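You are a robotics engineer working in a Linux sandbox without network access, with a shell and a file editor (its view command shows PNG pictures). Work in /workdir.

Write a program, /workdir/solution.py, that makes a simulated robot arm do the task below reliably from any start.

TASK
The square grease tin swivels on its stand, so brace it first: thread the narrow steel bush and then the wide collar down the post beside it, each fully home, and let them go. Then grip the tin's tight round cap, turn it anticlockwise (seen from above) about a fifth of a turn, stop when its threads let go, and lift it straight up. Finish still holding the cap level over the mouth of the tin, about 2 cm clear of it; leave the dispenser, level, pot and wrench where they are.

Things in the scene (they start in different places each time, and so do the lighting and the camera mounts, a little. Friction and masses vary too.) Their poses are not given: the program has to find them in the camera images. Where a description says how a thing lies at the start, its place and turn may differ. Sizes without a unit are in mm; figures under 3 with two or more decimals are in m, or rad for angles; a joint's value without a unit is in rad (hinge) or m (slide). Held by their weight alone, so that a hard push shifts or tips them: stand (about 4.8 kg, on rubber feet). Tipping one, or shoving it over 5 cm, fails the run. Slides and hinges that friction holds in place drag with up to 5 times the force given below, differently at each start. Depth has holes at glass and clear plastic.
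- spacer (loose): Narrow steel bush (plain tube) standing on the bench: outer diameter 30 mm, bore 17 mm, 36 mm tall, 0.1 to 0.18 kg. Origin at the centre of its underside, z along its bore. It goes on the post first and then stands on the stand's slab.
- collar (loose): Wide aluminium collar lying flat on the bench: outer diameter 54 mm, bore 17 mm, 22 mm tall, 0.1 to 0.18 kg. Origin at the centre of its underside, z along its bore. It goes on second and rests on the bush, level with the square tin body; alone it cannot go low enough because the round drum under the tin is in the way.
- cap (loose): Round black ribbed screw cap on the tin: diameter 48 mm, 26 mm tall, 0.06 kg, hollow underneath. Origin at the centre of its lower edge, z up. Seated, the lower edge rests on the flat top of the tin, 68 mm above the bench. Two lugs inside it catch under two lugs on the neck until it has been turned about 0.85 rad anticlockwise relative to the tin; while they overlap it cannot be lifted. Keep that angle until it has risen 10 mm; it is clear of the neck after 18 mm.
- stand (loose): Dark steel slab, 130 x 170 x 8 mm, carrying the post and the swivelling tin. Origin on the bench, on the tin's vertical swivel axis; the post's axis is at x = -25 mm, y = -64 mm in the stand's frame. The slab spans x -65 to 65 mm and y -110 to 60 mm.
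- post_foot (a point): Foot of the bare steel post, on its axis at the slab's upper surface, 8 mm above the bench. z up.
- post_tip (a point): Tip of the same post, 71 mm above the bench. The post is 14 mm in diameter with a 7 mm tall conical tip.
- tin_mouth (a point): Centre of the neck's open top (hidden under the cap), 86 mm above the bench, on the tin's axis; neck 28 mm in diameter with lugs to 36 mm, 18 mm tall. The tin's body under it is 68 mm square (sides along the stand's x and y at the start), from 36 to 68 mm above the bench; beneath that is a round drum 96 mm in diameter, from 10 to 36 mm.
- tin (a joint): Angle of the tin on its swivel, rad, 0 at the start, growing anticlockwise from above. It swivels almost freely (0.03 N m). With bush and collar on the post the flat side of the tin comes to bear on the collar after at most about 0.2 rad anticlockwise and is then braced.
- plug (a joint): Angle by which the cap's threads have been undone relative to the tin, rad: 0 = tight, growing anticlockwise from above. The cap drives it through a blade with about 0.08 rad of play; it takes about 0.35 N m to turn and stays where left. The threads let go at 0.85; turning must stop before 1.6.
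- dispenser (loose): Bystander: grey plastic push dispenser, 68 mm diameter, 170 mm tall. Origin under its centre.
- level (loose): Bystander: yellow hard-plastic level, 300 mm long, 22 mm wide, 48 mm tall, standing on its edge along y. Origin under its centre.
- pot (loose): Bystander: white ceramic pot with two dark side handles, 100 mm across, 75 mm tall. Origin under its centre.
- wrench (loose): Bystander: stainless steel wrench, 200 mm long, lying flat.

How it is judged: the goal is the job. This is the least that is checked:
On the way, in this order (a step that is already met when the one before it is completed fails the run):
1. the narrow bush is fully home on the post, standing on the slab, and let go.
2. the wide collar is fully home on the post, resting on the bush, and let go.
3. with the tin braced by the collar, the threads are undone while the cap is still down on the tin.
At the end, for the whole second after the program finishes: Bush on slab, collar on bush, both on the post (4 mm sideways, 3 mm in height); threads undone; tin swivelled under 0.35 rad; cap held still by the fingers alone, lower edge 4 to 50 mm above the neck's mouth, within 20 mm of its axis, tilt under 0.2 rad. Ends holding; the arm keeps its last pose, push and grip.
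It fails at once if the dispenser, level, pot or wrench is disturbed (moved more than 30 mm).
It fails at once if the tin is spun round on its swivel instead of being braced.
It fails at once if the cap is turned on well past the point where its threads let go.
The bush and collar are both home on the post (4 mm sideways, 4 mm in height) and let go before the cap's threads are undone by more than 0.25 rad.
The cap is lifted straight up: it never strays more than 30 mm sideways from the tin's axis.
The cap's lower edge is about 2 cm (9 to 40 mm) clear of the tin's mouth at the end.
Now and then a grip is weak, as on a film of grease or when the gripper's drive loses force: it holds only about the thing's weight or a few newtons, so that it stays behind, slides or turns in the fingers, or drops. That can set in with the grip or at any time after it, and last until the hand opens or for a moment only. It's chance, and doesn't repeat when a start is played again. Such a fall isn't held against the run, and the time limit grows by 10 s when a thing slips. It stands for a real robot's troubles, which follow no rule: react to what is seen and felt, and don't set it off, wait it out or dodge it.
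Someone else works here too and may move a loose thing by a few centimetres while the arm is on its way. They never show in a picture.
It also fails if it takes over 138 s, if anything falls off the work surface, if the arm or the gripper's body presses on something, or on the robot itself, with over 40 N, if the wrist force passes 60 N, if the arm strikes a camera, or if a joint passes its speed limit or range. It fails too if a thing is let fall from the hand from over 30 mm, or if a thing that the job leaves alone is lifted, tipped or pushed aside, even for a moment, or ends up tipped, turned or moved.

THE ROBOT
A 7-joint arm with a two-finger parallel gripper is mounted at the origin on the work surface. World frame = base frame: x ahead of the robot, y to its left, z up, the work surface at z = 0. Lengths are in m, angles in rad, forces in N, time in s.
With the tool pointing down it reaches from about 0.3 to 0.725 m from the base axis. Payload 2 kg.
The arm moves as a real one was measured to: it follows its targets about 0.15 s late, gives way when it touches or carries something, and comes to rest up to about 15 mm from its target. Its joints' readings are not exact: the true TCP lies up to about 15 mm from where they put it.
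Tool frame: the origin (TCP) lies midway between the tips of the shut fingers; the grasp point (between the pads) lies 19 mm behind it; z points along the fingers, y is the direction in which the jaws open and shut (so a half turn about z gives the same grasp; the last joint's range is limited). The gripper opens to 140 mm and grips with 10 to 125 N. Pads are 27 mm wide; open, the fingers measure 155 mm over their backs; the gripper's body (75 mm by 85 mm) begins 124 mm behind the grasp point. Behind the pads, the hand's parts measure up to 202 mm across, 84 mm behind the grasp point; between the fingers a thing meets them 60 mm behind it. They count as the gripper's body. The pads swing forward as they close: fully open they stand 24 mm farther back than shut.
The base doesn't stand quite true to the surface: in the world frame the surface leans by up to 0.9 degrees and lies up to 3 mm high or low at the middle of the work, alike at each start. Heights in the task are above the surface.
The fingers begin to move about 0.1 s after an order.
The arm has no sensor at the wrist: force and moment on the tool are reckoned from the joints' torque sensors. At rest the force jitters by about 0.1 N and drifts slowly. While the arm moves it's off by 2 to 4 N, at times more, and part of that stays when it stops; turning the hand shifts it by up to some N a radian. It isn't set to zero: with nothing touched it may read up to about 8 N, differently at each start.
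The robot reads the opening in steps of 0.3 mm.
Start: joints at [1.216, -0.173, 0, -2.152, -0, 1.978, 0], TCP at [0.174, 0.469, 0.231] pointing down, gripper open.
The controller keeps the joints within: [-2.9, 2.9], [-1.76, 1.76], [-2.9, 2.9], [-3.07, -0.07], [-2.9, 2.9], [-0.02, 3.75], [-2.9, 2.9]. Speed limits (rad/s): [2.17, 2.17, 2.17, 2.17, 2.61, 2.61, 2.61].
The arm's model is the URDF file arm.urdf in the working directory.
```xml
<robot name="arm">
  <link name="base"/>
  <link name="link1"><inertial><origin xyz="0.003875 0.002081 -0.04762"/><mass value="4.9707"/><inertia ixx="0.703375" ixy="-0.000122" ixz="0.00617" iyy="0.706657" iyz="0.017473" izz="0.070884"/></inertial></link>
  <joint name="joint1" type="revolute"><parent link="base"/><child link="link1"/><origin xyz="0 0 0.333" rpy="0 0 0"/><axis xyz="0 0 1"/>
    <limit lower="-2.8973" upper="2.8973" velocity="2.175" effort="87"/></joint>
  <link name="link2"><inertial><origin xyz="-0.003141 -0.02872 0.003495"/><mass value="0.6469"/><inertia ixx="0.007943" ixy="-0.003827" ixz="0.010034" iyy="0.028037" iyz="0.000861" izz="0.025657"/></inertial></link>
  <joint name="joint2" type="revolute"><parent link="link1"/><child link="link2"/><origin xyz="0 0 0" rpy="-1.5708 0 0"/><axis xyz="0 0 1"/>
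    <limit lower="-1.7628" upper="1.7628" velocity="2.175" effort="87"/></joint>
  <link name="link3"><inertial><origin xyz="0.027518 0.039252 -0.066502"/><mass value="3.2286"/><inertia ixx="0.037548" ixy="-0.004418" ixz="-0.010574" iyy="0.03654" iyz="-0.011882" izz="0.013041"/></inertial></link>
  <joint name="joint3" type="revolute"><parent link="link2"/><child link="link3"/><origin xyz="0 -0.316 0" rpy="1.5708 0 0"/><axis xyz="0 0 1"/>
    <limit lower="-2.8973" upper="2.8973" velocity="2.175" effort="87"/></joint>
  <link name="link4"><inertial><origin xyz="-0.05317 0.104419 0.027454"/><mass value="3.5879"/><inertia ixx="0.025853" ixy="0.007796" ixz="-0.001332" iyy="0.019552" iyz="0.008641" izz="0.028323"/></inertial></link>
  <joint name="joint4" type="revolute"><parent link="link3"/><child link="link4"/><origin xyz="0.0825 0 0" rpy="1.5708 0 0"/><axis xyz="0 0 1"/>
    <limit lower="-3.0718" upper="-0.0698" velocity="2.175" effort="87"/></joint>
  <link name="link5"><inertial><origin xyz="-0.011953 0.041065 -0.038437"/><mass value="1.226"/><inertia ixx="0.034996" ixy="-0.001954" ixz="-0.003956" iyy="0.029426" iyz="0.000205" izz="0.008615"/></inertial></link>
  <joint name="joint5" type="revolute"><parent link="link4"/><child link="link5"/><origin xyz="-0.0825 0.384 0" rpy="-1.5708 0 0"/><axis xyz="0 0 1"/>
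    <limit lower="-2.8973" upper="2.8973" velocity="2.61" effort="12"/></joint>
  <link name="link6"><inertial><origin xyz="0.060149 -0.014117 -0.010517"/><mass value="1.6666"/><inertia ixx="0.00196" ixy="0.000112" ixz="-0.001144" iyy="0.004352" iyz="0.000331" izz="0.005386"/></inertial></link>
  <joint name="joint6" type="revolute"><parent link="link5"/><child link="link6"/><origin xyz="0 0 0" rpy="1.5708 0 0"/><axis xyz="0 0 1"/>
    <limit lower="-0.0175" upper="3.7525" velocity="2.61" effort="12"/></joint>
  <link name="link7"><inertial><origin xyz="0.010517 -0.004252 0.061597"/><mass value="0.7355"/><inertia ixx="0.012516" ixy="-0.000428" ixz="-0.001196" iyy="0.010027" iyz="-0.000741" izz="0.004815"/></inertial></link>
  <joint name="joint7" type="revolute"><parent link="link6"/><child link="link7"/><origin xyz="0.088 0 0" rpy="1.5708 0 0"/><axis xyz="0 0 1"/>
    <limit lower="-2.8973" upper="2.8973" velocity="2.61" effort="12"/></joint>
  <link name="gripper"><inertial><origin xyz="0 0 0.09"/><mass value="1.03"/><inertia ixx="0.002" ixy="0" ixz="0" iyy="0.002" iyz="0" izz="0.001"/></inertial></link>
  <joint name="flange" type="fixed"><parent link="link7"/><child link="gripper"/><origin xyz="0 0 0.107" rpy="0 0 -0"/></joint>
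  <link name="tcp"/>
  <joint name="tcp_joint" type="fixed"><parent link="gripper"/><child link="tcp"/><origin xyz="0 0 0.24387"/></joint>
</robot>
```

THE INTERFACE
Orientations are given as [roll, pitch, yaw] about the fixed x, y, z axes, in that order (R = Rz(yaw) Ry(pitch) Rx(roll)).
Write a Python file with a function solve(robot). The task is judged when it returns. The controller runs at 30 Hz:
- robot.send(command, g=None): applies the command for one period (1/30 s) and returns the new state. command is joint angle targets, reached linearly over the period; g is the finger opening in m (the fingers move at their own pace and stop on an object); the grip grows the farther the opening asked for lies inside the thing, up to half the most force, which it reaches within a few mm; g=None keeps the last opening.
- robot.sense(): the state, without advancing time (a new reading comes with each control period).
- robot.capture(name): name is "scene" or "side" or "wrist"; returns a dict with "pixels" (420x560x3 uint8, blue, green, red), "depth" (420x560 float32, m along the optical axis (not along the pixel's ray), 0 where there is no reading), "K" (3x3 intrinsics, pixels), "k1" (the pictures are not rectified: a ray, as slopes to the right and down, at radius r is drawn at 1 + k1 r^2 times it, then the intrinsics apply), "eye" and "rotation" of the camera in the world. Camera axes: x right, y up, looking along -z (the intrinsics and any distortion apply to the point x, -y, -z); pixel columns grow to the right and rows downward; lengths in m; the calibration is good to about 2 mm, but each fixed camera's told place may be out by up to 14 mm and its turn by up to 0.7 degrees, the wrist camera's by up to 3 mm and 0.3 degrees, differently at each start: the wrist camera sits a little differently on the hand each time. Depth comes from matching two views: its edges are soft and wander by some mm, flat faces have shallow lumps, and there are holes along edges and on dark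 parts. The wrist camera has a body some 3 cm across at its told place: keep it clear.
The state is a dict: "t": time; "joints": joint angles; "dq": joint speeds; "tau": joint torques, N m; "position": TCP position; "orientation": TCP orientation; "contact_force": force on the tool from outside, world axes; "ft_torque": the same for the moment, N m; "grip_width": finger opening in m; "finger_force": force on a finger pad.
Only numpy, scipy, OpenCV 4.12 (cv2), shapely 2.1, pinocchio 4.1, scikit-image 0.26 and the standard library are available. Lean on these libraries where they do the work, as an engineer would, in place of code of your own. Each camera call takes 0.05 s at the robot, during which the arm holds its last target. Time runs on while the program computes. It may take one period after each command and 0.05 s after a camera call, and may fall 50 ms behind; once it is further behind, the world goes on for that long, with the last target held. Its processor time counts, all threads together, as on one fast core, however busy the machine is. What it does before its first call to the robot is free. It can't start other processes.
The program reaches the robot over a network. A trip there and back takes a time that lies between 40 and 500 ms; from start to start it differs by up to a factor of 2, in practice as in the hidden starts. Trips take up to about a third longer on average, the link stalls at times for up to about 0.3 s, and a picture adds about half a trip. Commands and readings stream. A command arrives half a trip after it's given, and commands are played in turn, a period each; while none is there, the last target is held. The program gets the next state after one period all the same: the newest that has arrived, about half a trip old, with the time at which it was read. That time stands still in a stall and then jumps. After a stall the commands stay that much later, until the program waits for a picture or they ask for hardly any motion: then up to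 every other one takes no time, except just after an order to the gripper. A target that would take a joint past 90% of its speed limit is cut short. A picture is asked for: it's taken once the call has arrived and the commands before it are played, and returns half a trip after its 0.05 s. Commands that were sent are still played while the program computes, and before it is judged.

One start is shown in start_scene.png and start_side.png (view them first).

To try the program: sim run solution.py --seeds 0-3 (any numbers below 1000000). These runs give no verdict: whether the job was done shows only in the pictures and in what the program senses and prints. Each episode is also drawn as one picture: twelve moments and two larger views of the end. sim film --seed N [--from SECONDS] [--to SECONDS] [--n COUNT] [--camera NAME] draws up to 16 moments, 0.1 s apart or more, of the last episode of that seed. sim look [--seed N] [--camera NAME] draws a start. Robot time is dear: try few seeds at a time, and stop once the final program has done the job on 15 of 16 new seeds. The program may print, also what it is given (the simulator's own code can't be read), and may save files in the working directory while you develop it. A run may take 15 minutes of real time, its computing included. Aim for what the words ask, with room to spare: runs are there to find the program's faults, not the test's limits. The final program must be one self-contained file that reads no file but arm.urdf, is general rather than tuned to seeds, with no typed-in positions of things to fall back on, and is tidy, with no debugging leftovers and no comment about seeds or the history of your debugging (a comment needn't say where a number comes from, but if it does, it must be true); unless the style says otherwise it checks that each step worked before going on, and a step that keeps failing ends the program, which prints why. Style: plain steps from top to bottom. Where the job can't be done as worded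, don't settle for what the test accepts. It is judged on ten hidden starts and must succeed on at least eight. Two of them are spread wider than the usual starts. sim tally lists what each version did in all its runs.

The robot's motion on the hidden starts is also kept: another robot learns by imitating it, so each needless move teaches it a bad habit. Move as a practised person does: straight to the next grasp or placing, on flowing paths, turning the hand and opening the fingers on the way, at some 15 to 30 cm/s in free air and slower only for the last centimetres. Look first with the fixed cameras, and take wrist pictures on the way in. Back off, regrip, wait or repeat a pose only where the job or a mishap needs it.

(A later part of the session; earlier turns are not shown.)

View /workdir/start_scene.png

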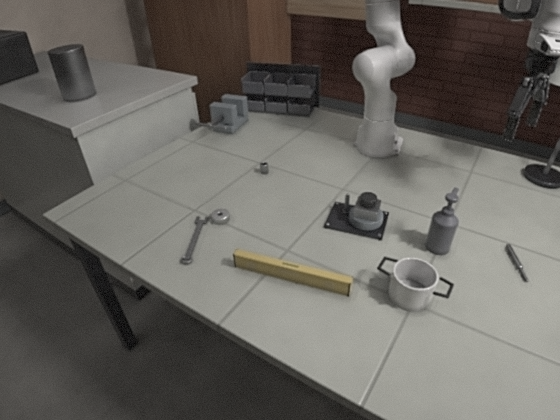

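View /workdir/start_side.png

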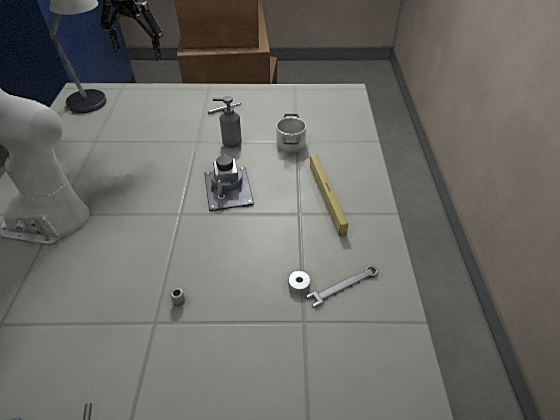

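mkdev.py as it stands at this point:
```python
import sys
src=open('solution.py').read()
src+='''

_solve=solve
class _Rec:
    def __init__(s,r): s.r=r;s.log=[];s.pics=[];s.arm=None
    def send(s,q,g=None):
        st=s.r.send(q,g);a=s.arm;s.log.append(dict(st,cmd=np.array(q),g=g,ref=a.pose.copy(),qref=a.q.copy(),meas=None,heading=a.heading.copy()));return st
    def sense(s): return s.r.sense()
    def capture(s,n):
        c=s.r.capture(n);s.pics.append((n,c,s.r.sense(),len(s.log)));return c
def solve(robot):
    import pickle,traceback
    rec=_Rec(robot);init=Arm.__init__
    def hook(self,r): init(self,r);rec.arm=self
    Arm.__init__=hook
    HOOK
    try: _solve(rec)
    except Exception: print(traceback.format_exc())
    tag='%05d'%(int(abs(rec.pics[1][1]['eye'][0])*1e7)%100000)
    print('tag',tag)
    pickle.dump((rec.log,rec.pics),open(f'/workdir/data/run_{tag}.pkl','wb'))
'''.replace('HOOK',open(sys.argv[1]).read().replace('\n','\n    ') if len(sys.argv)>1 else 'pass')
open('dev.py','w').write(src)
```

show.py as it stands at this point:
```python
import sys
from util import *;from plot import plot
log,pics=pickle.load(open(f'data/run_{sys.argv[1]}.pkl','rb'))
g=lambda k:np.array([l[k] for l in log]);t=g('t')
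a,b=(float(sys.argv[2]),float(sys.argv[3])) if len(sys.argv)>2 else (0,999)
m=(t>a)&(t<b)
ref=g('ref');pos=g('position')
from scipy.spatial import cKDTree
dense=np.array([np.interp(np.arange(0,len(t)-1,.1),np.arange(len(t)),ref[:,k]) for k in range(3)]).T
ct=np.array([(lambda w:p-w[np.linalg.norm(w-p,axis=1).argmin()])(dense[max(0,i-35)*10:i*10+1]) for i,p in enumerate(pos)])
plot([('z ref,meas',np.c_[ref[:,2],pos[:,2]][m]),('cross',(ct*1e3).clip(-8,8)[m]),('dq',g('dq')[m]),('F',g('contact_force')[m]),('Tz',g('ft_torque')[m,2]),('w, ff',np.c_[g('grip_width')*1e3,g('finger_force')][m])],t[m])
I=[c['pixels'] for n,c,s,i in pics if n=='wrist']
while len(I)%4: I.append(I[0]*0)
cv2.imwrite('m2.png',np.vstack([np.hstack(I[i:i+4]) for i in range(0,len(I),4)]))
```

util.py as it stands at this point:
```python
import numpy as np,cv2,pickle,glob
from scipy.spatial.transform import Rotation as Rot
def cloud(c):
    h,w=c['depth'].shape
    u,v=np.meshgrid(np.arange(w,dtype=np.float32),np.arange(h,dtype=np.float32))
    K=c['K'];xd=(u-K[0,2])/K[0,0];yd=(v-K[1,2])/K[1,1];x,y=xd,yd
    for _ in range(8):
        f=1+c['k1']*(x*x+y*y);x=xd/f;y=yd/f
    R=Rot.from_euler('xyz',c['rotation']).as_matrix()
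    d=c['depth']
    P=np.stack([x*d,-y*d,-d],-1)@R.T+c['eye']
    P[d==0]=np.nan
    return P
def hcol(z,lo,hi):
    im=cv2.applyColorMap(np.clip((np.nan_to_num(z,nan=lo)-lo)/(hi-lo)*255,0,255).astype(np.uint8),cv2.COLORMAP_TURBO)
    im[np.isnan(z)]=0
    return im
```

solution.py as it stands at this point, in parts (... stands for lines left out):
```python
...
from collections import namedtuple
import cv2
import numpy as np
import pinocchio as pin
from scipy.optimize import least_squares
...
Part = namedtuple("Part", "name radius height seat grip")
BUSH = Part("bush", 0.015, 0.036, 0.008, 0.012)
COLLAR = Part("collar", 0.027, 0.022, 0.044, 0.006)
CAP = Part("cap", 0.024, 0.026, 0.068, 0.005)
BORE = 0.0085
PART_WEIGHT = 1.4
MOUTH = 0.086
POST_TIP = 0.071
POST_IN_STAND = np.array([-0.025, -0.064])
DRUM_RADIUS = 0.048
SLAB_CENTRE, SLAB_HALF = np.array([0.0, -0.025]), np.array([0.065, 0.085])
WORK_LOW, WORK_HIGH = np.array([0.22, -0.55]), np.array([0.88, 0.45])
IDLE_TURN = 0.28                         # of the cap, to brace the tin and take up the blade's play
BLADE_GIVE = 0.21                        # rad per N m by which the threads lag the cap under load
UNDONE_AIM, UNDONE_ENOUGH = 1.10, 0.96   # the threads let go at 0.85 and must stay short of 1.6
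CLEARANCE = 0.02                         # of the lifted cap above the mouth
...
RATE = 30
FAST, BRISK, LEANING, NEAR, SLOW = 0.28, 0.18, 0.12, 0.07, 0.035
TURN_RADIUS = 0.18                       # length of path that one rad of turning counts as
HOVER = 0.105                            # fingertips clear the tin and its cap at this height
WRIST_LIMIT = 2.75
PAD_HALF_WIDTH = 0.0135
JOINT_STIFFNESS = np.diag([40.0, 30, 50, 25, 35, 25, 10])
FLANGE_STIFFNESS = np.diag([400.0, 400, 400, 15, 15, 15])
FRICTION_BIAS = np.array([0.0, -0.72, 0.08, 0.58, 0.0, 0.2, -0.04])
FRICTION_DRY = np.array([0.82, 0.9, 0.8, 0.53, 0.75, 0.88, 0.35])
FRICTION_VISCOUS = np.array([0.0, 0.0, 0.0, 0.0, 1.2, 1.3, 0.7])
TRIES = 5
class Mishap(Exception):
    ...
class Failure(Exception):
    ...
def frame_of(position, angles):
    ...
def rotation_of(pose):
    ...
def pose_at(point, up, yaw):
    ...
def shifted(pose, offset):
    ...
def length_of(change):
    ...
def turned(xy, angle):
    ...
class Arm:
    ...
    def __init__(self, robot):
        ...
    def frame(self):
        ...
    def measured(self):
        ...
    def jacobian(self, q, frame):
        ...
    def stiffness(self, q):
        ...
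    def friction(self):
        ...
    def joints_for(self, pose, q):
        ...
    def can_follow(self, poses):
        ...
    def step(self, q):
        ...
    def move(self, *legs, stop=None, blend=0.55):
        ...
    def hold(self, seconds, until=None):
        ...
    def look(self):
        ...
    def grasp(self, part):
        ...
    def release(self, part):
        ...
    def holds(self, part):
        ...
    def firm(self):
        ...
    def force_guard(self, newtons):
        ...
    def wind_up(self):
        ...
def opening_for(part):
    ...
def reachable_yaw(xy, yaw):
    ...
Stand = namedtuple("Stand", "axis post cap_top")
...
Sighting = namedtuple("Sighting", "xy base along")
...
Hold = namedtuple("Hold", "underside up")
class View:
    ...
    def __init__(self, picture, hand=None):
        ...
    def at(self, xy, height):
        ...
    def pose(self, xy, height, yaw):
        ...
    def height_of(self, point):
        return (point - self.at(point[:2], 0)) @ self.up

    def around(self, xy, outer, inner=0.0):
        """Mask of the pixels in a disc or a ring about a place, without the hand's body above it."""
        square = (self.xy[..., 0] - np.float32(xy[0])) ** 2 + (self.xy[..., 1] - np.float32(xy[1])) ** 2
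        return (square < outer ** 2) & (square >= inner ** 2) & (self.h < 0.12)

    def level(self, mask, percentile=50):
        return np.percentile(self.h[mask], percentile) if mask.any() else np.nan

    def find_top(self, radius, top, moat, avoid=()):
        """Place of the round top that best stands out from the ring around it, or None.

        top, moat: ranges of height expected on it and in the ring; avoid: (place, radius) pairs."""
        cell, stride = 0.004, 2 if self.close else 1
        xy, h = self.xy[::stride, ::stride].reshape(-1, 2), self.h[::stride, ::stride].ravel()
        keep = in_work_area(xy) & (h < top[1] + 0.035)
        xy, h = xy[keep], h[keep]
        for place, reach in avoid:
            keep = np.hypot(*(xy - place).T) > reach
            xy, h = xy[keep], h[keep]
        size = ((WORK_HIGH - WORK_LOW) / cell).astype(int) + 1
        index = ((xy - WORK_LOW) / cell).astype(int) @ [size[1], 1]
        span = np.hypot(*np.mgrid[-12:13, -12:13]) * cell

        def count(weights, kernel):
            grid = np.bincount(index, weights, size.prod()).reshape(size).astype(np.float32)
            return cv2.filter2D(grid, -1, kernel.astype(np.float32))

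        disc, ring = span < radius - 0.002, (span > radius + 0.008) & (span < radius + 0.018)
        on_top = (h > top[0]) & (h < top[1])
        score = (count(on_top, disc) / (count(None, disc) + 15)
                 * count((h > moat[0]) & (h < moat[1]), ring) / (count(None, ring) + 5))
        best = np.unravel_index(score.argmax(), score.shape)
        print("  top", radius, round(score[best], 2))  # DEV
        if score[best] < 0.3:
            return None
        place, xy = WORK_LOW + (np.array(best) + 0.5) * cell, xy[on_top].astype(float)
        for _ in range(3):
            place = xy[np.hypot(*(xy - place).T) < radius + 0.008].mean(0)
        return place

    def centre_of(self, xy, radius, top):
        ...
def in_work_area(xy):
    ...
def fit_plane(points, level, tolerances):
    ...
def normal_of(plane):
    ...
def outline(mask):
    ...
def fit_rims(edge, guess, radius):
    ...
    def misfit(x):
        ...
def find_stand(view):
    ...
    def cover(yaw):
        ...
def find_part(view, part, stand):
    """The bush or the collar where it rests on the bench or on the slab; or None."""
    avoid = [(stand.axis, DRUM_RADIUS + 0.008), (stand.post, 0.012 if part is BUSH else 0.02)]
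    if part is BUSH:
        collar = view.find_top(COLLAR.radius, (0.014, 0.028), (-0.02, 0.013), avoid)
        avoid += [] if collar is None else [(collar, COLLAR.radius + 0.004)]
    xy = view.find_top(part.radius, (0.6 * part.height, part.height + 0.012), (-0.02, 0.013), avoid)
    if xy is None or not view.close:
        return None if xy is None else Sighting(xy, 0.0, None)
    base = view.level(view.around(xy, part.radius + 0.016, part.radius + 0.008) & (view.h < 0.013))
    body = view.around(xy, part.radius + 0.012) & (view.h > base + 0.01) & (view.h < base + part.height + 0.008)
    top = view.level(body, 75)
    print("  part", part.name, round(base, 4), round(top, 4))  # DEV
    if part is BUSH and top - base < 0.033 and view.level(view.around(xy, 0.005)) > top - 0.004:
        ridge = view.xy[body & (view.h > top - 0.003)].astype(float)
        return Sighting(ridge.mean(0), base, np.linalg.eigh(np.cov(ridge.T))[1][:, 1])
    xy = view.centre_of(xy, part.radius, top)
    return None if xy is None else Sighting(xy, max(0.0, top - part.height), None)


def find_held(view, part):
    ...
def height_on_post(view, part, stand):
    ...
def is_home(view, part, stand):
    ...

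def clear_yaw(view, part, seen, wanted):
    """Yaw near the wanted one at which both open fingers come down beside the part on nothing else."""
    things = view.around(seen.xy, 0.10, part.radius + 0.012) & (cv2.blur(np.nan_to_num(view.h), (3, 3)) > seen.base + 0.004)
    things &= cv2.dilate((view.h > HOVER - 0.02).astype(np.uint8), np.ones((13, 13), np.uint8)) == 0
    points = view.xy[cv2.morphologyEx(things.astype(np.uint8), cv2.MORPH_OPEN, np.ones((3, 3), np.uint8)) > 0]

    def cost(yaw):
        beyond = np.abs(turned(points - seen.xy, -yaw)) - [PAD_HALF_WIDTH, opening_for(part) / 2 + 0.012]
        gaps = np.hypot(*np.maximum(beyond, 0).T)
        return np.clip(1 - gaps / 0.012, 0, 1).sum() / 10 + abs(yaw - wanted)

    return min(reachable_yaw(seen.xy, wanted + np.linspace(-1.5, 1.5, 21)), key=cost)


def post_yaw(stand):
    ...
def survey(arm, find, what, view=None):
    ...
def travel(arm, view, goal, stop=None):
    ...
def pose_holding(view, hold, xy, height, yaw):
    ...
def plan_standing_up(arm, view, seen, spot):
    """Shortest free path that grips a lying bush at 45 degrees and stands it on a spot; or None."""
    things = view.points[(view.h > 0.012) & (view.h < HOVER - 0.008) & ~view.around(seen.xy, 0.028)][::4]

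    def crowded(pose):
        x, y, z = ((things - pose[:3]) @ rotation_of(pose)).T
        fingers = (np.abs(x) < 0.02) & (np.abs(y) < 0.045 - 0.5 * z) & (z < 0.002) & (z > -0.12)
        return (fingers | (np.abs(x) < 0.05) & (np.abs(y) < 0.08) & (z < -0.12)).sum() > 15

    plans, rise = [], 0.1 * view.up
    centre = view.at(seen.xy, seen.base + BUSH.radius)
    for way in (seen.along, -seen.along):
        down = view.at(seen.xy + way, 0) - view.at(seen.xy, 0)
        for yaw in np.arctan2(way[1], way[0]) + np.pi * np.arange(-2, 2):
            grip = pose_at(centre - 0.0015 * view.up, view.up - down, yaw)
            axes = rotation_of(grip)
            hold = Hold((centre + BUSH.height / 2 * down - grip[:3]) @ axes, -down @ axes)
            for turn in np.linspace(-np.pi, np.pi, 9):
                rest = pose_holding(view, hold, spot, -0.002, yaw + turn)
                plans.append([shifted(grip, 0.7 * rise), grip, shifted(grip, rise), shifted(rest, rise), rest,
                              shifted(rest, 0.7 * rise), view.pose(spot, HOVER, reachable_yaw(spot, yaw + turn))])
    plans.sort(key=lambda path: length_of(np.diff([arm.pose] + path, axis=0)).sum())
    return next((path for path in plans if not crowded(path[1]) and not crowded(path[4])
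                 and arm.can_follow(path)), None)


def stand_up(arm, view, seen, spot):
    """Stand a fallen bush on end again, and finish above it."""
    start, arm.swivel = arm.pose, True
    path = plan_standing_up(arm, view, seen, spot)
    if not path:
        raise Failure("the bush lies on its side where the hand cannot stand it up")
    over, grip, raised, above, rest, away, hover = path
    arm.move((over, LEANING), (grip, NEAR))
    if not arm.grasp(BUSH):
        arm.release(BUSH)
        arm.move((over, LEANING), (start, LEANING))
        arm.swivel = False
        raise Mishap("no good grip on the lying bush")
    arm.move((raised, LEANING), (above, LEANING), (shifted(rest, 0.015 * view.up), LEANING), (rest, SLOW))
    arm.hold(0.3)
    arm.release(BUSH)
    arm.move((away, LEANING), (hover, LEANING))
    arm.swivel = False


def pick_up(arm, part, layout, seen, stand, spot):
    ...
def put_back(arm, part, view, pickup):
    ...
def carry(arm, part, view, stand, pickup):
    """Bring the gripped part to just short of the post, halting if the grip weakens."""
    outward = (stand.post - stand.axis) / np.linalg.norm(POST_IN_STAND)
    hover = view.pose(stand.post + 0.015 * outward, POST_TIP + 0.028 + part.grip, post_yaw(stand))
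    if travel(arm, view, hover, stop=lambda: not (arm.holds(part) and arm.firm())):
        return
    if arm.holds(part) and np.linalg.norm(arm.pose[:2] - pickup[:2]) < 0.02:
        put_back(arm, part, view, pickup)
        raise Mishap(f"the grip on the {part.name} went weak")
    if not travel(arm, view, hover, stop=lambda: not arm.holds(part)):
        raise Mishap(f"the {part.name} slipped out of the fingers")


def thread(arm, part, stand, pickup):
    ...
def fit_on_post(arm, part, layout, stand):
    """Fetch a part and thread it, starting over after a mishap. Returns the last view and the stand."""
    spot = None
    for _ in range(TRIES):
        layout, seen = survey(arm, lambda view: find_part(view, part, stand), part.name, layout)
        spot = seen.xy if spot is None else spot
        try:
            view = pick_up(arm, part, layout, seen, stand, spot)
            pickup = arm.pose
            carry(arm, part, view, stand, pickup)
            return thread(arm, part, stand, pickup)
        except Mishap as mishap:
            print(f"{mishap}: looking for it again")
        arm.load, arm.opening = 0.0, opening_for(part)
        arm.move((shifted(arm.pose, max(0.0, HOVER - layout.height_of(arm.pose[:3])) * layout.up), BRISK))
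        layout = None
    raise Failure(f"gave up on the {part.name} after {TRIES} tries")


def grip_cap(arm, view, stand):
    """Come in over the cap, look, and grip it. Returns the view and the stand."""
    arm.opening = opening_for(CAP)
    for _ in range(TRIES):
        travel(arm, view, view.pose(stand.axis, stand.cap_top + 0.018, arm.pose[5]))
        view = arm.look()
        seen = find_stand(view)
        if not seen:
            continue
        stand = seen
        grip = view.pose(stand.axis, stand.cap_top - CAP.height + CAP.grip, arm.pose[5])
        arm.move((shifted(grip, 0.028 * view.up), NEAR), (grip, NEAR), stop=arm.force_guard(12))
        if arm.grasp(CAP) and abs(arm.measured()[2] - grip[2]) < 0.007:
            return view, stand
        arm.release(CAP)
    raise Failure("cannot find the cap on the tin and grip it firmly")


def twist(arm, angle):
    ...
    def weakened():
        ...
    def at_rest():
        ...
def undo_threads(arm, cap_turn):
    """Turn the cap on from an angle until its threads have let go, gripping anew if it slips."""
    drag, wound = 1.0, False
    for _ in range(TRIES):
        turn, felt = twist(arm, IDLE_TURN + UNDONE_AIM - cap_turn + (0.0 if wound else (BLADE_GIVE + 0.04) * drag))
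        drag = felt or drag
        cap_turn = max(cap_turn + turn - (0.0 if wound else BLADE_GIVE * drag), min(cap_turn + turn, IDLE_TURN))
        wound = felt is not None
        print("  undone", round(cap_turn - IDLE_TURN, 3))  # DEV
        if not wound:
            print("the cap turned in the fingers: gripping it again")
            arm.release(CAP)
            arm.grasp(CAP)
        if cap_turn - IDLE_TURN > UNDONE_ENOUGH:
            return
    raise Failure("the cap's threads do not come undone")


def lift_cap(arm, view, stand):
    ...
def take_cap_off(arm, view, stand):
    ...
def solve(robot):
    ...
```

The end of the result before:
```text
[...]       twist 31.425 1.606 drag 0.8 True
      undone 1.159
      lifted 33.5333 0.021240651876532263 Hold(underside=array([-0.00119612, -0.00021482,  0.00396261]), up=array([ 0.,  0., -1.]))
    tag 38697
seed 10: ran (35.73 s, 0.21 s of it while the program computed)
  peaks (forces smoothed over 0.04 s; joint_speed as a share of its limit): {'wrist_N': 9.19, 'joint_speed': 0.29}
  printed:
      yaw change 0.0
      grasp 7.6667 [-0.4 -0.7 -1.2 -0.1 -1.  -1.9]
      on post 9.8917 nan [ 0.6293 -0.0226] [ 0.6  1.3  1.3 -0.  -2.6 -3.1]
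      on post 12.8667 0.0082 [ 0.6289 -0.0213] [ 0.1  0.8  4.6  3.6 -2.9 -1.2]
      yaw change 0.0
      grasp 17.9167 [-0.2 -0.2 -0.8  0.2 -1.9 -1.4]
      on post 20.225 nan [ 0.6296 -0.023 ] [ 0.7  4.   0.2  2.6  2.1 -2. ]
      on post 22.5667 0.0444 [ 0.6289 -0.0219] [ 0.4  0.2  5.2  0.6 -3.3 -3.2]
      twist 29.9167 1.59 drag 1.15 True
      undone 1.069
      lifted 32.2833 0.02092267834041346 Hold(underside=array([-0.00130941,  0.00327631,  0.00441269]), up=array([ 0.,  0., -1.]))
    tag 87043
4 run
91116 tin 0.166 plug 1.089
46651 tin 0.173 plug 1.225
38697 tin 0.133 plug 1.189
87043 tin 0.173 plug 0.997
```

```bash
cd /workdir; python3 - <<'E'
s=open('solution.py').read()
a='''            arm.release(CAP)
            arm.grasp(CAP)
'''
assert a in s
s=s.replace(a,'''            cap_turn = max(cap_turn, IDLE_TURN / 3)    # even a weak grip may have swivelled the tin
'''+a)
open('solution.py','w').write(s)
E
cat > hook_drop.py <<'E'
global thread
_send=rec.send;F={'n':0,'on':False,'done':False}
def send(q,g=None):
    a=rec.arm
    if a.load>0 and not F['done']:
        F['n']+=1
        if F['n']>=34: F['on']=F['done']=True
    if F['on']:
        if g>0.04: F['on']=False
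        else:
            F['n']+=1; g=0.034 if F['n']<42 else 0.0
    return _send(q,g)
rec.send=send
_th=thread
def thread(*a):
    _th(*a); raise Failure('test over, bush home')
E
python3 mkdev.py hook_drop.py; sim run dev.py --seeds 11-13 | grep -v -E "held"
```

```text
seed 11: ran (37.0 s, 0.23 s of it while the program computed)
  peaks (forces smoothed over 0.04 s; joint_speed as a share of its limit): {'wrist_N': 11.52, 'joint_speed': 0.61}
  printed:
      top 0.024 0.82
      top 0.027 0.87
      top 0.015 0.75
      top 0.027 0.22
      top 0.015 0.63
      part bush 1e-04 0.0354
      yaw change 0.0
      grasp 7.8417 [-1.  -0.4 -1.3 -0.3  0.4 -1.7]
    the bush slipped out of the fingers: looking for it again
      top 0.027 0.88
      top 0.015 0.53
      top 0.027 0.91
      top 0.015 0.85
      part bush 1e-04 0.0283
    the bush lies on its side: standing it up
      top 0.027 0.21
      top 0.015 0.59
      part bush 1e-04 0.0352
      yaw change 0.0
      grasp 28.2917 [ 0.5 -0.5 -0.9  0.3 -4.5 -2.3]
      top 0.024 0.98
      on post 31.825 nan [ 0.4754 -0.0601] [-0.2  0.6  0.5 -2.   2.6  4.6]
      top 0.024 0.99
      on post 34.6417 0.0081 [ 0.4751 -0.0586] [ 0.8  0.7  4.   3.  -3.6 -3.2]
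    stopped: test over, bush home
    tag 18919
seed 12: ran (22.72 s, 0.17 s of it while the program computed)
  peaks (forces smoothed over 0.04 s; joint_speed as a share of its limit): {'wrist_N': 5.33, 'joint_speed': 0.33}
  printed:
      top 0.024 0.82
      top 0.027 0.79
      top 0.015 0.76
      top 0.027 0.85
      top 0.015 0.58
      part bush -0.0 0.0352
      yaw change 0.0
      grasp 8.0833 [-0.5  0.  -1.4  1.4 -1.3 -1.9]
    the bush slipped out of the fingers: looking for it again
      top 0.027 0.75
      top 0.015 0.57
      top 0.027 0.38
      top 0.015 0.18
    the bush is not standing under the hand: looking for it again
      top 0.027 0.79
      top 0.015 0.54
      top 0.027 0.39
      top 0.015 0.19
    the bush is not standing under the hand: looking for it again
      top 0.027 0.8
      top 0.015 0.47
      top 0.027 0.38
      top 0.015 0.2
    the bush is not standing under the hand: looking for it again
      top 0.027 0.79
      top 0.015 0.46
      top 0.027 0.37
      top 0.015 0.24
    the bush is not standing under the hand: looking for it again
    stopped: gave up on the bush after 5 tries
    tag 24884
seed 13: ran (24.49 s, 0.21 s of it while the program computed)
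  peaks (forces smoothed over 0.04 s; joint_speed as a share of its limit): {'wrist_N': 9.78, 'joint_speed': 0.53}; upsets: ['spacer was moved 32 mm at 4.7 s']
  printed:
      top 0.024 0.74
      top 0.027 0.84
      top 0.015 0.66
      top 0.027 0.76
      top 0.015 0.68
      part bush 0.0 0.0352
      yaw change 0.0
      grasp 8.35 [-1.1 -0.4 -1.6 -0.5 -0.3 -1.7]
    the grip on the bush went weak: looking for it again
      top 0.027 0.87
      top 0.015 0.67
      top 0.027 0.77
      top 0.015 0.64
      part bush 0.0 0.0352
      yaw change 0.0
      grasp 15.775 [ 0.1 -0.3 -1.  -0.3 -2.1 -1.3]
      top 0.024 0.97
      on post 19.0167 nan [0.6223 0.1153] [ 0.3  1.3  1.4  1.7 -2.3  1.3]
      top 0.024 0.99
      on post 22.3 0.008 [0.6214 0.1161] [-0.1  0.8  4.   5.  -1.6 -1.9]
    stopped: test over, bush home
    tag 87897
seed 11 drawn, picture: /workdir/pics/film_31_11.png
seed 12 drawn, picture: /workdir/pics/film_31_12.png
seed 13 drawn, picture: /workdir/pics/film_31_13.png
3 run
```

```bash
cd /workdir; sim film --seed 11 --from 9 --to 27 --n 16 --camera side; python3 show.py 87897 7 14; cp m.png m3.png; python3 show.py 24884
```

View /workdir/m2.png

View /workdir/m3.png

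```text
picture: /workdir/pics/part_0_11.png
```

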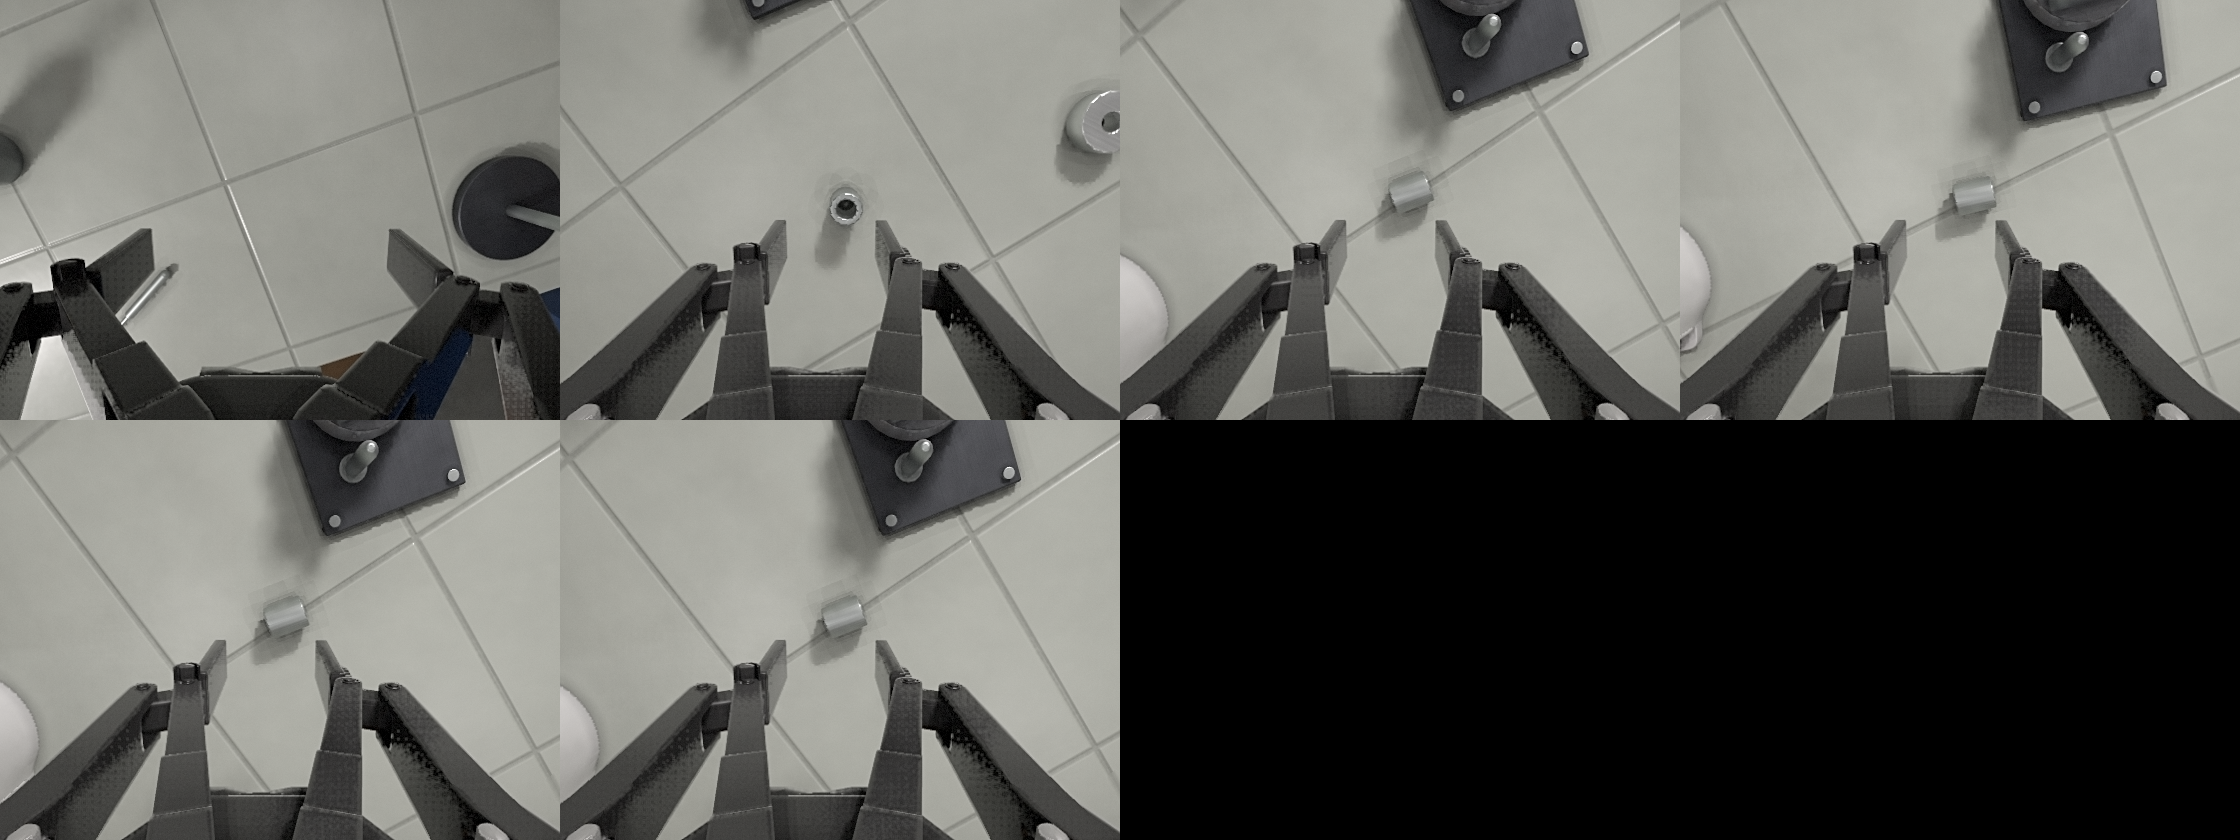

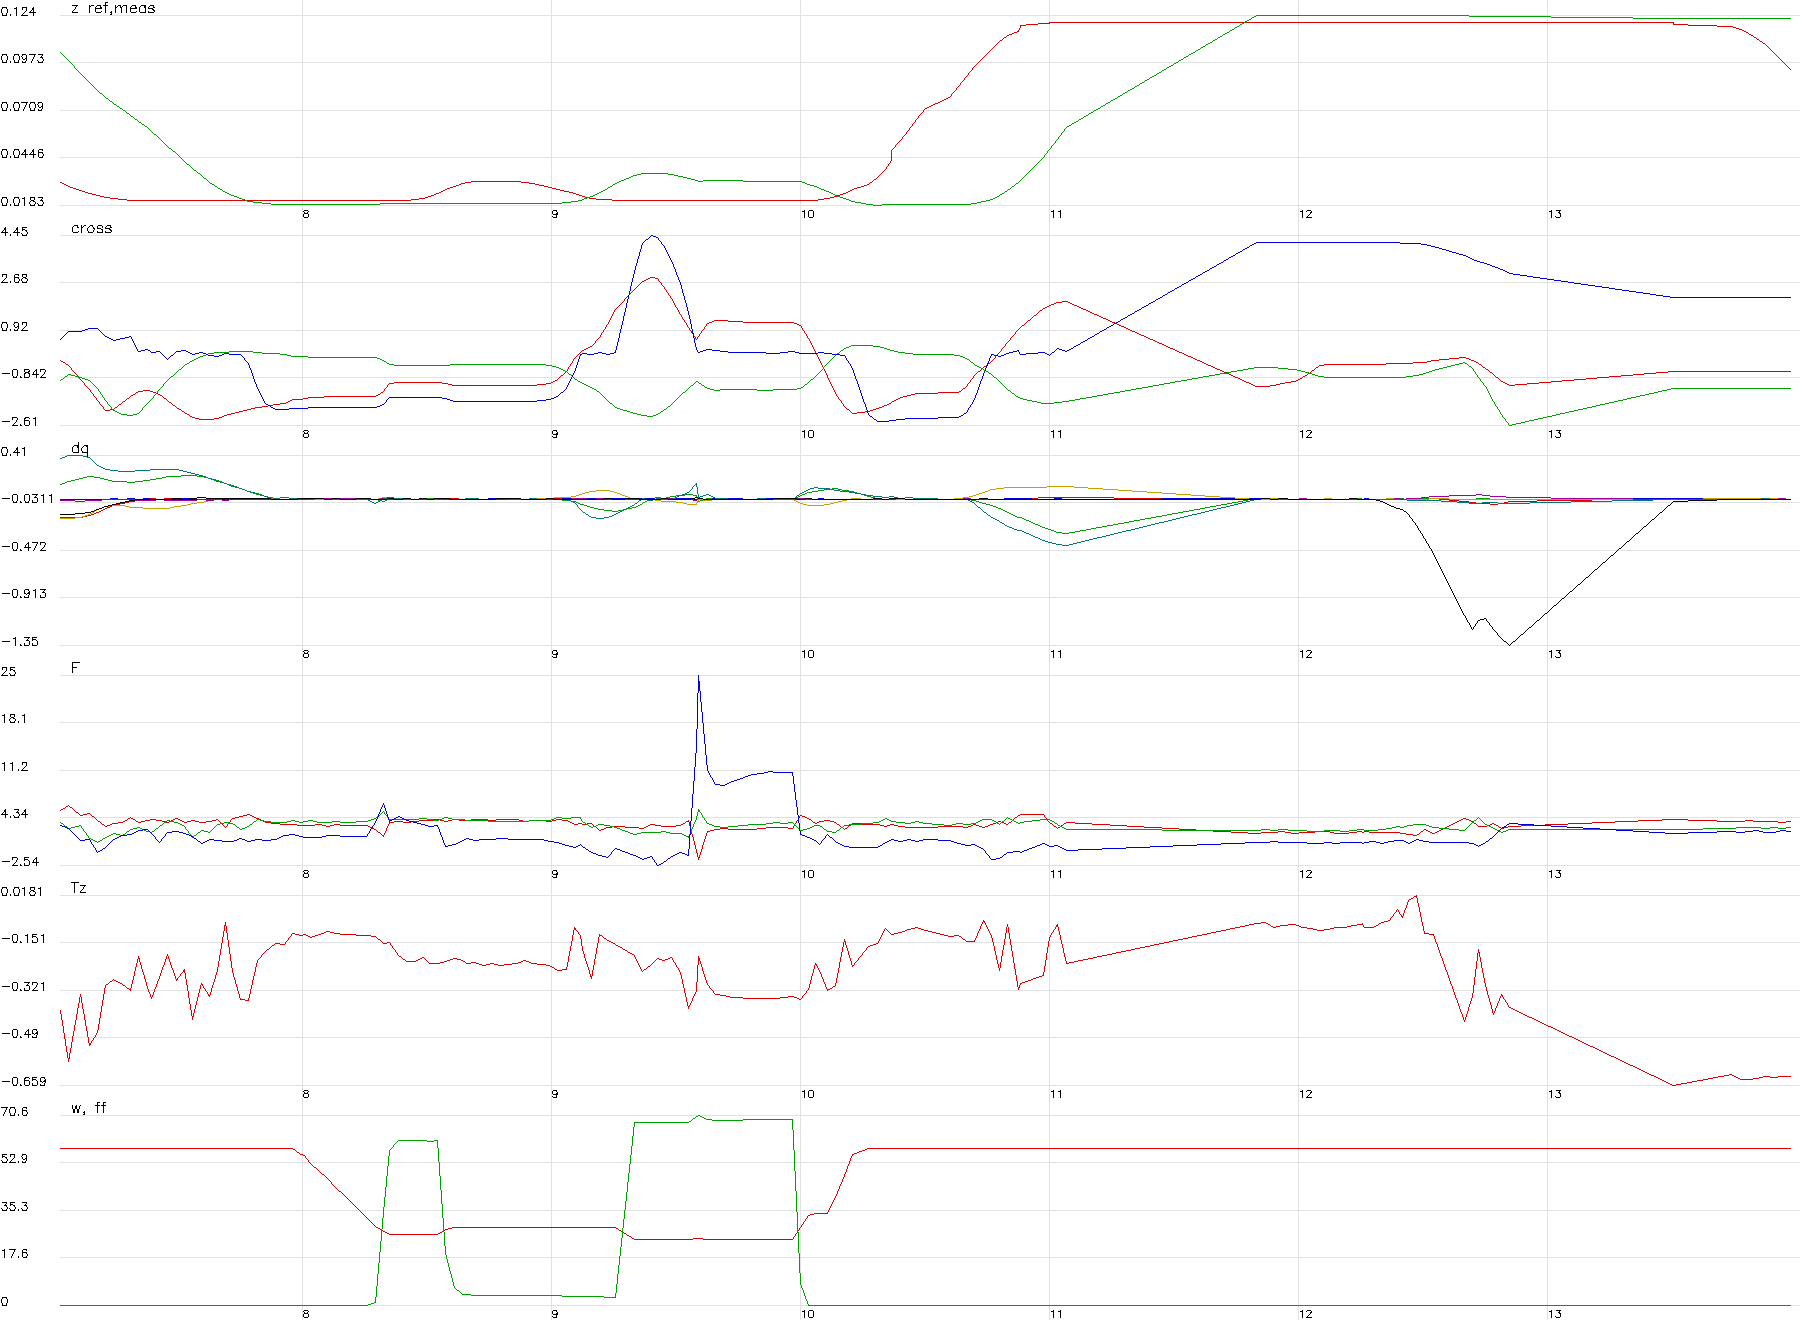

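View /workdir/pics/part_0_11.png

```bash
cd /workdir; python3 - <<'E'
s=open('solution.py').read()
def R(a,b):
    global s
    assert s.count(a)==1,(s.count(a),a)
    s=s.replace(a,b)
R("moat, avoid=()):","moat, avoid=(), least=0.3):")
R("score[best] < 0.3","score[best] < least")
R("(-0.02, 0.013), avoid)\n        avoid +=","(-0.02, 0.013), avoid, least=0.58)\n        avoid +=")
R("    xy = view.find_top(part.radius, (0.6 * part.height, part","    lowest = (0.68 if view.close else 0.6) * part.height\n    xy = view.find_top(part.radius, (lowest, part")
i=s.index('    if travel(arm, view, hover, stop=lambda: not (arm');j=s.index('def thread(')
s=s[:i]+'''    for _ in range(TRIES):
        if travel(arm, view, hover, stop=lambda: not (arm.holds(part) and arm.firm())):
            return
        if not arm.holds(part) or np.linalg.norm(arm.pose[:2] - pickup[:2]) > 0.02:
            break
        print(f"the grip on the {part.name} went weak: gripping it again")
        put_back(arm, part, view, pickup)
        if not arm.grasp(part):
            arm.release(part)
            raise Mishap(f"no good grip on the {part.name}")
        arm.load = PART_WEIGHT
    if not (arm.holds(part) and travel(arm, view, hover, stop=lambda: not arm.holds(part))):
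        raise Mishap(f"the {part.name} slipped out of the fingers")


'''+s[j:]
R('''BRISK))
        layout = None''','''BRISK))
        arm.hold(0.3)
        layout = None''')
open('solution.py','w').write(s)
E
sed -i "s/>=34/>=40/; s/<42/<48/" hook_drop.py; python3 mkdev.py hook_drop.py; sim run dev.py --seeds 12-14 | grep -v -E "held"
```

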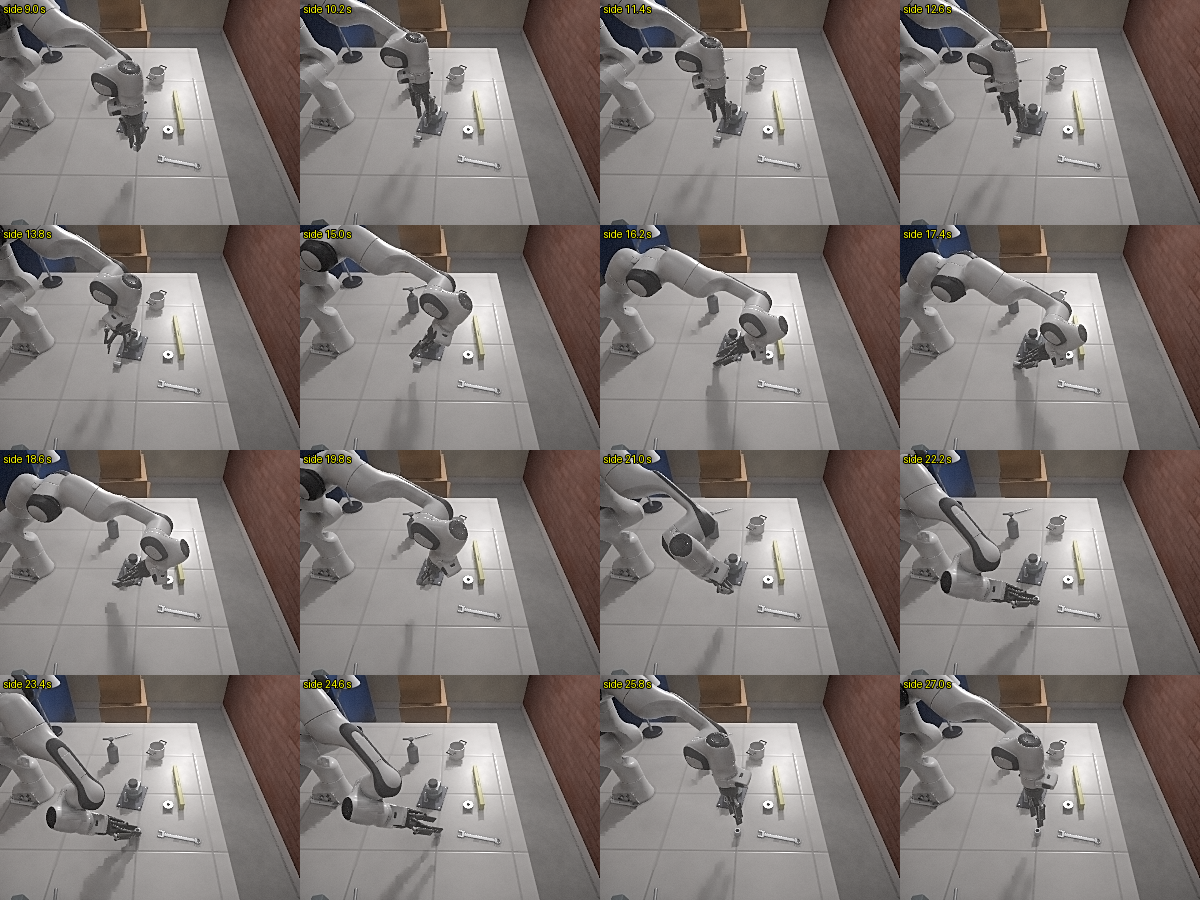

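```text
seed 12: ran (16.57 s, 0.19 s of it while the program computed)
  peaks (forces smoothed over 0.04 s; joint_speed as a share of its limit): {'wrist_N': 5.33, 'joint_speed': 0.31}
  printed:
      top 0.024 0.82
      top 0.027 0.79
      top 0.015 0.76
      top 0.027 0.84
      top 0.015 0.59
      part bush -0.0 0.0353
      yaw change 0.0
      grasp 8.0583 [-0.4  0.  -1.3  1.4 -1.2 -1.9]
      top 0.024 0.97
      on post 12.0417 nan [ 0.4707 -0.0069] [ 0.1  0.7  0.6 -2.3  1.9 -4.3]
    the bush slipped out of the fingers: looking for it again
      top 0.027 0.82
      top 0.015 0.6
      top 0.027 0.39
      top 0.015 0.75
      part bush 0.0 0.0283
    the bush lies on its side: standing it up
    stopped: the bush lies on its side where the hand cannot stand it up
    tag 24884
seed 13: ran (23.92 s, 0.16 s of it while the program computed)
  peaks (forces smoothed over 0.04 s; joint_speed as a share of its limit): {'wrist_N': 8.78, 'joint_speed': 0.3}; upsets: ['spacer was moved 32 mm at 4.7 s']
  printed:
      top 0.024 0.74
      top 0.027 0.84
      top 0.015 0.66
      top 0.027 0.76
      top 0.015 0.63
      part bush 1e-04 0.0352
      yaw change 0.0
      grasp 8.35 [-1.1 -0.3 -1.6 -0.3 -0.1 -1.7]
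    the bush slipped out of the fingers: looking for it again
      top 0.027 0.87
      top 0.015 0.65
      top 0.027 0.23
      top 0.015 0.57
      part bush -1e-04 0.0351
      yaw change 0.0
      grasp 15.8417 [-0.8 -0.4 -1.6  1.7  1.1 -2.1]
      top 0.024 0.97
      on post 18.2 nan [0.6223 0.1154] [ 1.   1.5  0.8 -0.4 -2.5 -1.8]
      top 0.024 0.99
      on post 21.4667 0.0079 [0.6212 0.1163] [-0.1  0.7  3.9  4.2 -1.7 -1.8]
    stopped: test over, bush home
    tag 87897
seed 14: ran (14.83 s, 0.23 s of it while the program computed)
  peaks (forces smoothed over 0.04 s; joint_speed as a share of its limit): {'wrist_N': 4.33, 'joint_speed': 0.32}
  printed:
      top 0.024 0.82
      top 0.027 0.85
      top 0.015 0.68
      top 0.027 0.19
      top 0.015 0.58
      part bush -0.0 0.0353
      yaw change 0.0
      grasp 7.9583 [-0.3 -0.8 -0.8 -2.2 -1.  -1.4]
    the bush slipped out of the fingers: looking for it again
      top 0.027 0.77
      top 0.015 0.62
      top 0.027 0.81
      top 0.015 0.8
      part bush 1e-04 0.0284
    the bush lies on its side: standing it up
    stopped: the bush lies on its side where the hand cannot stand it up
    tag 23746
seed 12 drawn, picture: /workdir/pics/film_34_12.png
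seed 13 drawn, picture: /workdir/pics/film_34_13.png
seed 14 drawn, picture: /workdir/pics/film_34_14.png
3 run
```

```bash
cd /workdir; cat > t8.py <<'E'
from util import *
import solution as S,sys,io,contextlib
np.set_printoptions(precision=2,suppress=True,linewidth=150)
def setup(tag):
    log,pics=pickle.load(open(f'data/run_{tag}.pkl','rb'))
    class Rb:
        def sense(s): return pics[0][2]
        def capture(s,n): return pics[0][1]
    arm=S.Arm(Rb());lay=S.View(pics[1][1]);st=S.find_stand(lay);spot=S.find_part(lay,S.BUSH,st).xy
    n,c,s,i=pics[-1];v=S.View(c,S.frame_of(c['eye'],c['rotation'])*arm.hand_in_camera);seen=S.find_part(v,S.BUSH,st)
    arm.q=log[-1]['qref'];arm.pose=log[-1]['ref'];arm.swivel=True
    return arm,v,seen,spot,st,c
if __name__=='__main__':
  ims=[]
  for tag in sys.argv[1:]:
    arm,v,seen,spot,st,c=setup(tag);print(seen,spot,st);ims.append(c['pixels'])
    def cf(poses):
        q,corners=arm.q,[arm.pose]+poses
        for k,(a,b) in enumerate(zip(corners,corners[1:])):
            for pose in np.linspace(a,b,int(S.length_of(b-a)/.01)+2)[1:]:
                q,be=arm.joints_for(pose,q),q
                if abs(q-be).max()>.13 or (q<arm.model.lowerPositionLimit+.1).any() or (q>arm.model.upperPositionLimit-[.1,.1,.1,.6,.1,.1,.1]).any():
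                    print(poses[1][3:],poses[4][3:],'leg',k,q,abs(q-be).max().round(2));return False
        return True
    arm.can_follow=cf
    print(S.plan_standing_up(arm,v,seen,spot) is not None)
  cv2.imwrite('m.png',np.hstack(ims))
E
python3 t8.py 24884 23746
```

View /workdir/m.png

```text
  top 0.024 0.82
  top 0.027 0.79
  top 0.015 0.76
  top 0.027 0.39
  top 0.015 0.75
  part bush 0.0 0.0283
Sighting(xy=array([ 0.43, -0.08]), base=np.float32(1.8826686e-05), along=array([0.37, 0.93])) [ 0.39 -0.22] Stand(axis=array([0.49, 0.05]), post=array([ 0.45, -0.01]), cap_top=0.094)
False
  top 0.024 0.82
  top 0.027 0.85
  top 0.015 0.68
  top 0.027 0.81
  top 0.015 0.8
  part bush 1e-04 0.0284
Sighting(xy=array([ 0.5 , -0.19]), base=np.float32(0.00012754448), along=array([0.57, 0.82])) [ 0.51 -0.34] Stand(axis=array([0.53, 0.1 ]), post=array([0.52, 0.03]), cap_top=0.094)
False
```

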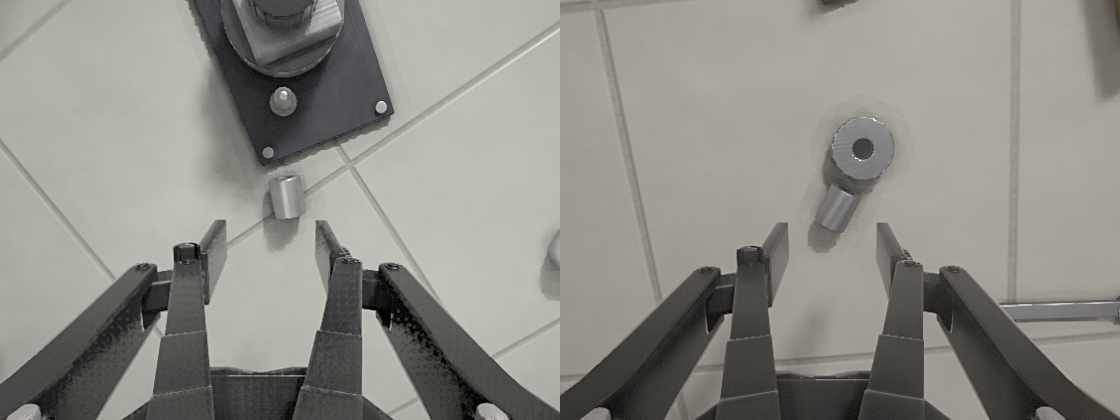

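```bash
cd /workdir; python3 - <<'E'
s=open('solution.py').read()
def R(a,b):
    global s
    assert s.count(a)==1,(s.count(a),a)
    s=s.replace(a,b)
R('''    def level(self''','''    def obstacles(self, floor):
        """Mask of what rises above a height, without specks or the hovering hand and its soft edges."""
        hand = cv2.dilate((self.h > HOVER - 0.006).astype(np.uint8), np.ones((15, 15), np.uint8))
        raised = (cv2.blur(np.nan_to_num(self.h), (3, 3)) > floor) & (hand == 0)
        solid = cv2.morphologyEx(raised.astype(np.uint8), cv2.MORPH_OPEN, np.ones((3, 3), np.uint8))
        return (solid > 0) & np.isfinite(self.h)

    def level(self''')
i=s.index("    things = view.around(seen.xy, 0.10");j=s.index("\n    def cost(yaw)")
s=s[:i]+"    points = view.xy[view.obstacles(seen.base + 0.004) & view.around(seen.xy, 0.10, part.radius + 0.012)]\n"+s[j:]
R("(view.h > 0.012) & (view.h < HOVER - 0.008) & ~view","view.obstacles(0.012) & ~view")
open('solution.py','w').write(s)
E
python3 t8.py 24884 23746 | grep -v "  top"
cat > t9.py <<'E'
from t8 import *
import time
with contextlib.redirect_stdout(io.StringIO()): arm,v,seen,spot,st,c=setup('23746')
v.obstacles=lambda f: np.zeros(v.h.shape,bool)
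for xy,spot in(((.42,-.1),(.4,-.25)),((.55,-.05),(.55,-.3)),((.64,-.1),(.66,-.25)),((.66,0.05),(.68,-.1))):
    goal=v.pose(np.array(xy),.105,-2.);arm.swivel=False
    for p in np.linspace(arm.pose,goal,30): arm.q=arm.joints_for(p,arm.q)
    arm.pose=goal;arm.swivel=True;o=[]
    for a in np.arange(0,np.pi,np.pi/8):
        t=time.process_time();r=S.plan_standing_up(arm,v,S.Sighting(np.array(xy),0,np.array([np.cos(a),np.sin(a)])),np.array(spot));o.append((r is not None,round(time.process_time()-t,1)))
    print(xy,o)
E
OMP_NUM_THREADS=1 python3 t9.py
```

```text
  part bush 0.0 0.0283
Sighting(xy=array([ 0.43, -0.08]), base=np.float32(1.8826686e-05), along=array([0.37, 0.93])) [ 0.39 -0.22] Stand(axis=array([0.49, 0.05]), post=array([ 0.45, -0.01]), cap_top=0.094)
True
  part bush 1e-04 0.0284
Sighting(xy=array([ 0.5 , -0.19]), base=np.float32(0.00012754448), along=array([0.57, 0.82])) [ 0.51 -0.34] Stand(axis=array([0.53, 0.1 ]), post=array([0.52, 0.03]), cap_top=0.094)
True
(0.42, -0.1) [(True, 0.0), (True, 0.0), (True, 0.0), (True, 0.0), (True, 0.0), (True, 0.0), (True, 0.0), (True, 0.0)]
(0.55, -0.05) [(False, 0.1), (True, 0.1), (True, 0.0), (True, 0.0), (True, 0.0), (True, 0.0), (True, 0.0), (False, 0.2)]
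(0.64, -0.1) [(False, 0.1), (True, 0.1), (True, 0.0), (True, 0.0), (True, 0.0), (True, 0.0), (True, 0.0), (False, 0.2)]
(0.66, 0.05) [(False, 0.1), (False, 0.1), (True, 0.0), (True, 0.0), (True, 0.0), (True, 0.0), (True, 0.0), (True, 0.0)]
```

```bash
cd /workdir; cat > t10.py <<'E'
from t8 import *
with contextlib.redirect_stdout(io.StringIO()): arm,v,seen,spot,st,c=setup('23746')
v.obstacles=lambda f: np.zeros(v.h.shape,bool)
xy,spot=(.55,-.05),(.55,-.3)
goal=v.pose(np.array(xy),.105,-2.);arm.swivel=False
for p in np.linspace(arm.pose,goal,30): arm.q=arm.joints_for(p,arm.q)
arm.pose=goal;arm.swivel=True
def cf(poses):
    q,corners=arm.q,[arm.pose]+poses
    for k,(a,b) in enumerate(zip(corners,corners[1:])):
        for pose in np.linspace(a,b,int(S.length_of(b-a)/.01)+2)[1:]:
            q,be=arm.joints_for(pose,q),q
            if abs(q-be).max()>.13 or (q<arm.model.lowerPositionLimit+.1).any() or (q>arm.model.upperPositionLimit-[.1,.1,.1,.6,.1,.1,.1]).any():
                if k: print(poses[1][3:],poses[4][3:],'leg',k,q,abs(q-be).max().round(2))
                return False
    return True
arm.can_follow=cf
S.plan_standing_up(arm,v,S.Sighting(np.array(xy),0,np.array([1.,0])),np.array(spot))
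E
python3 t10.py
```

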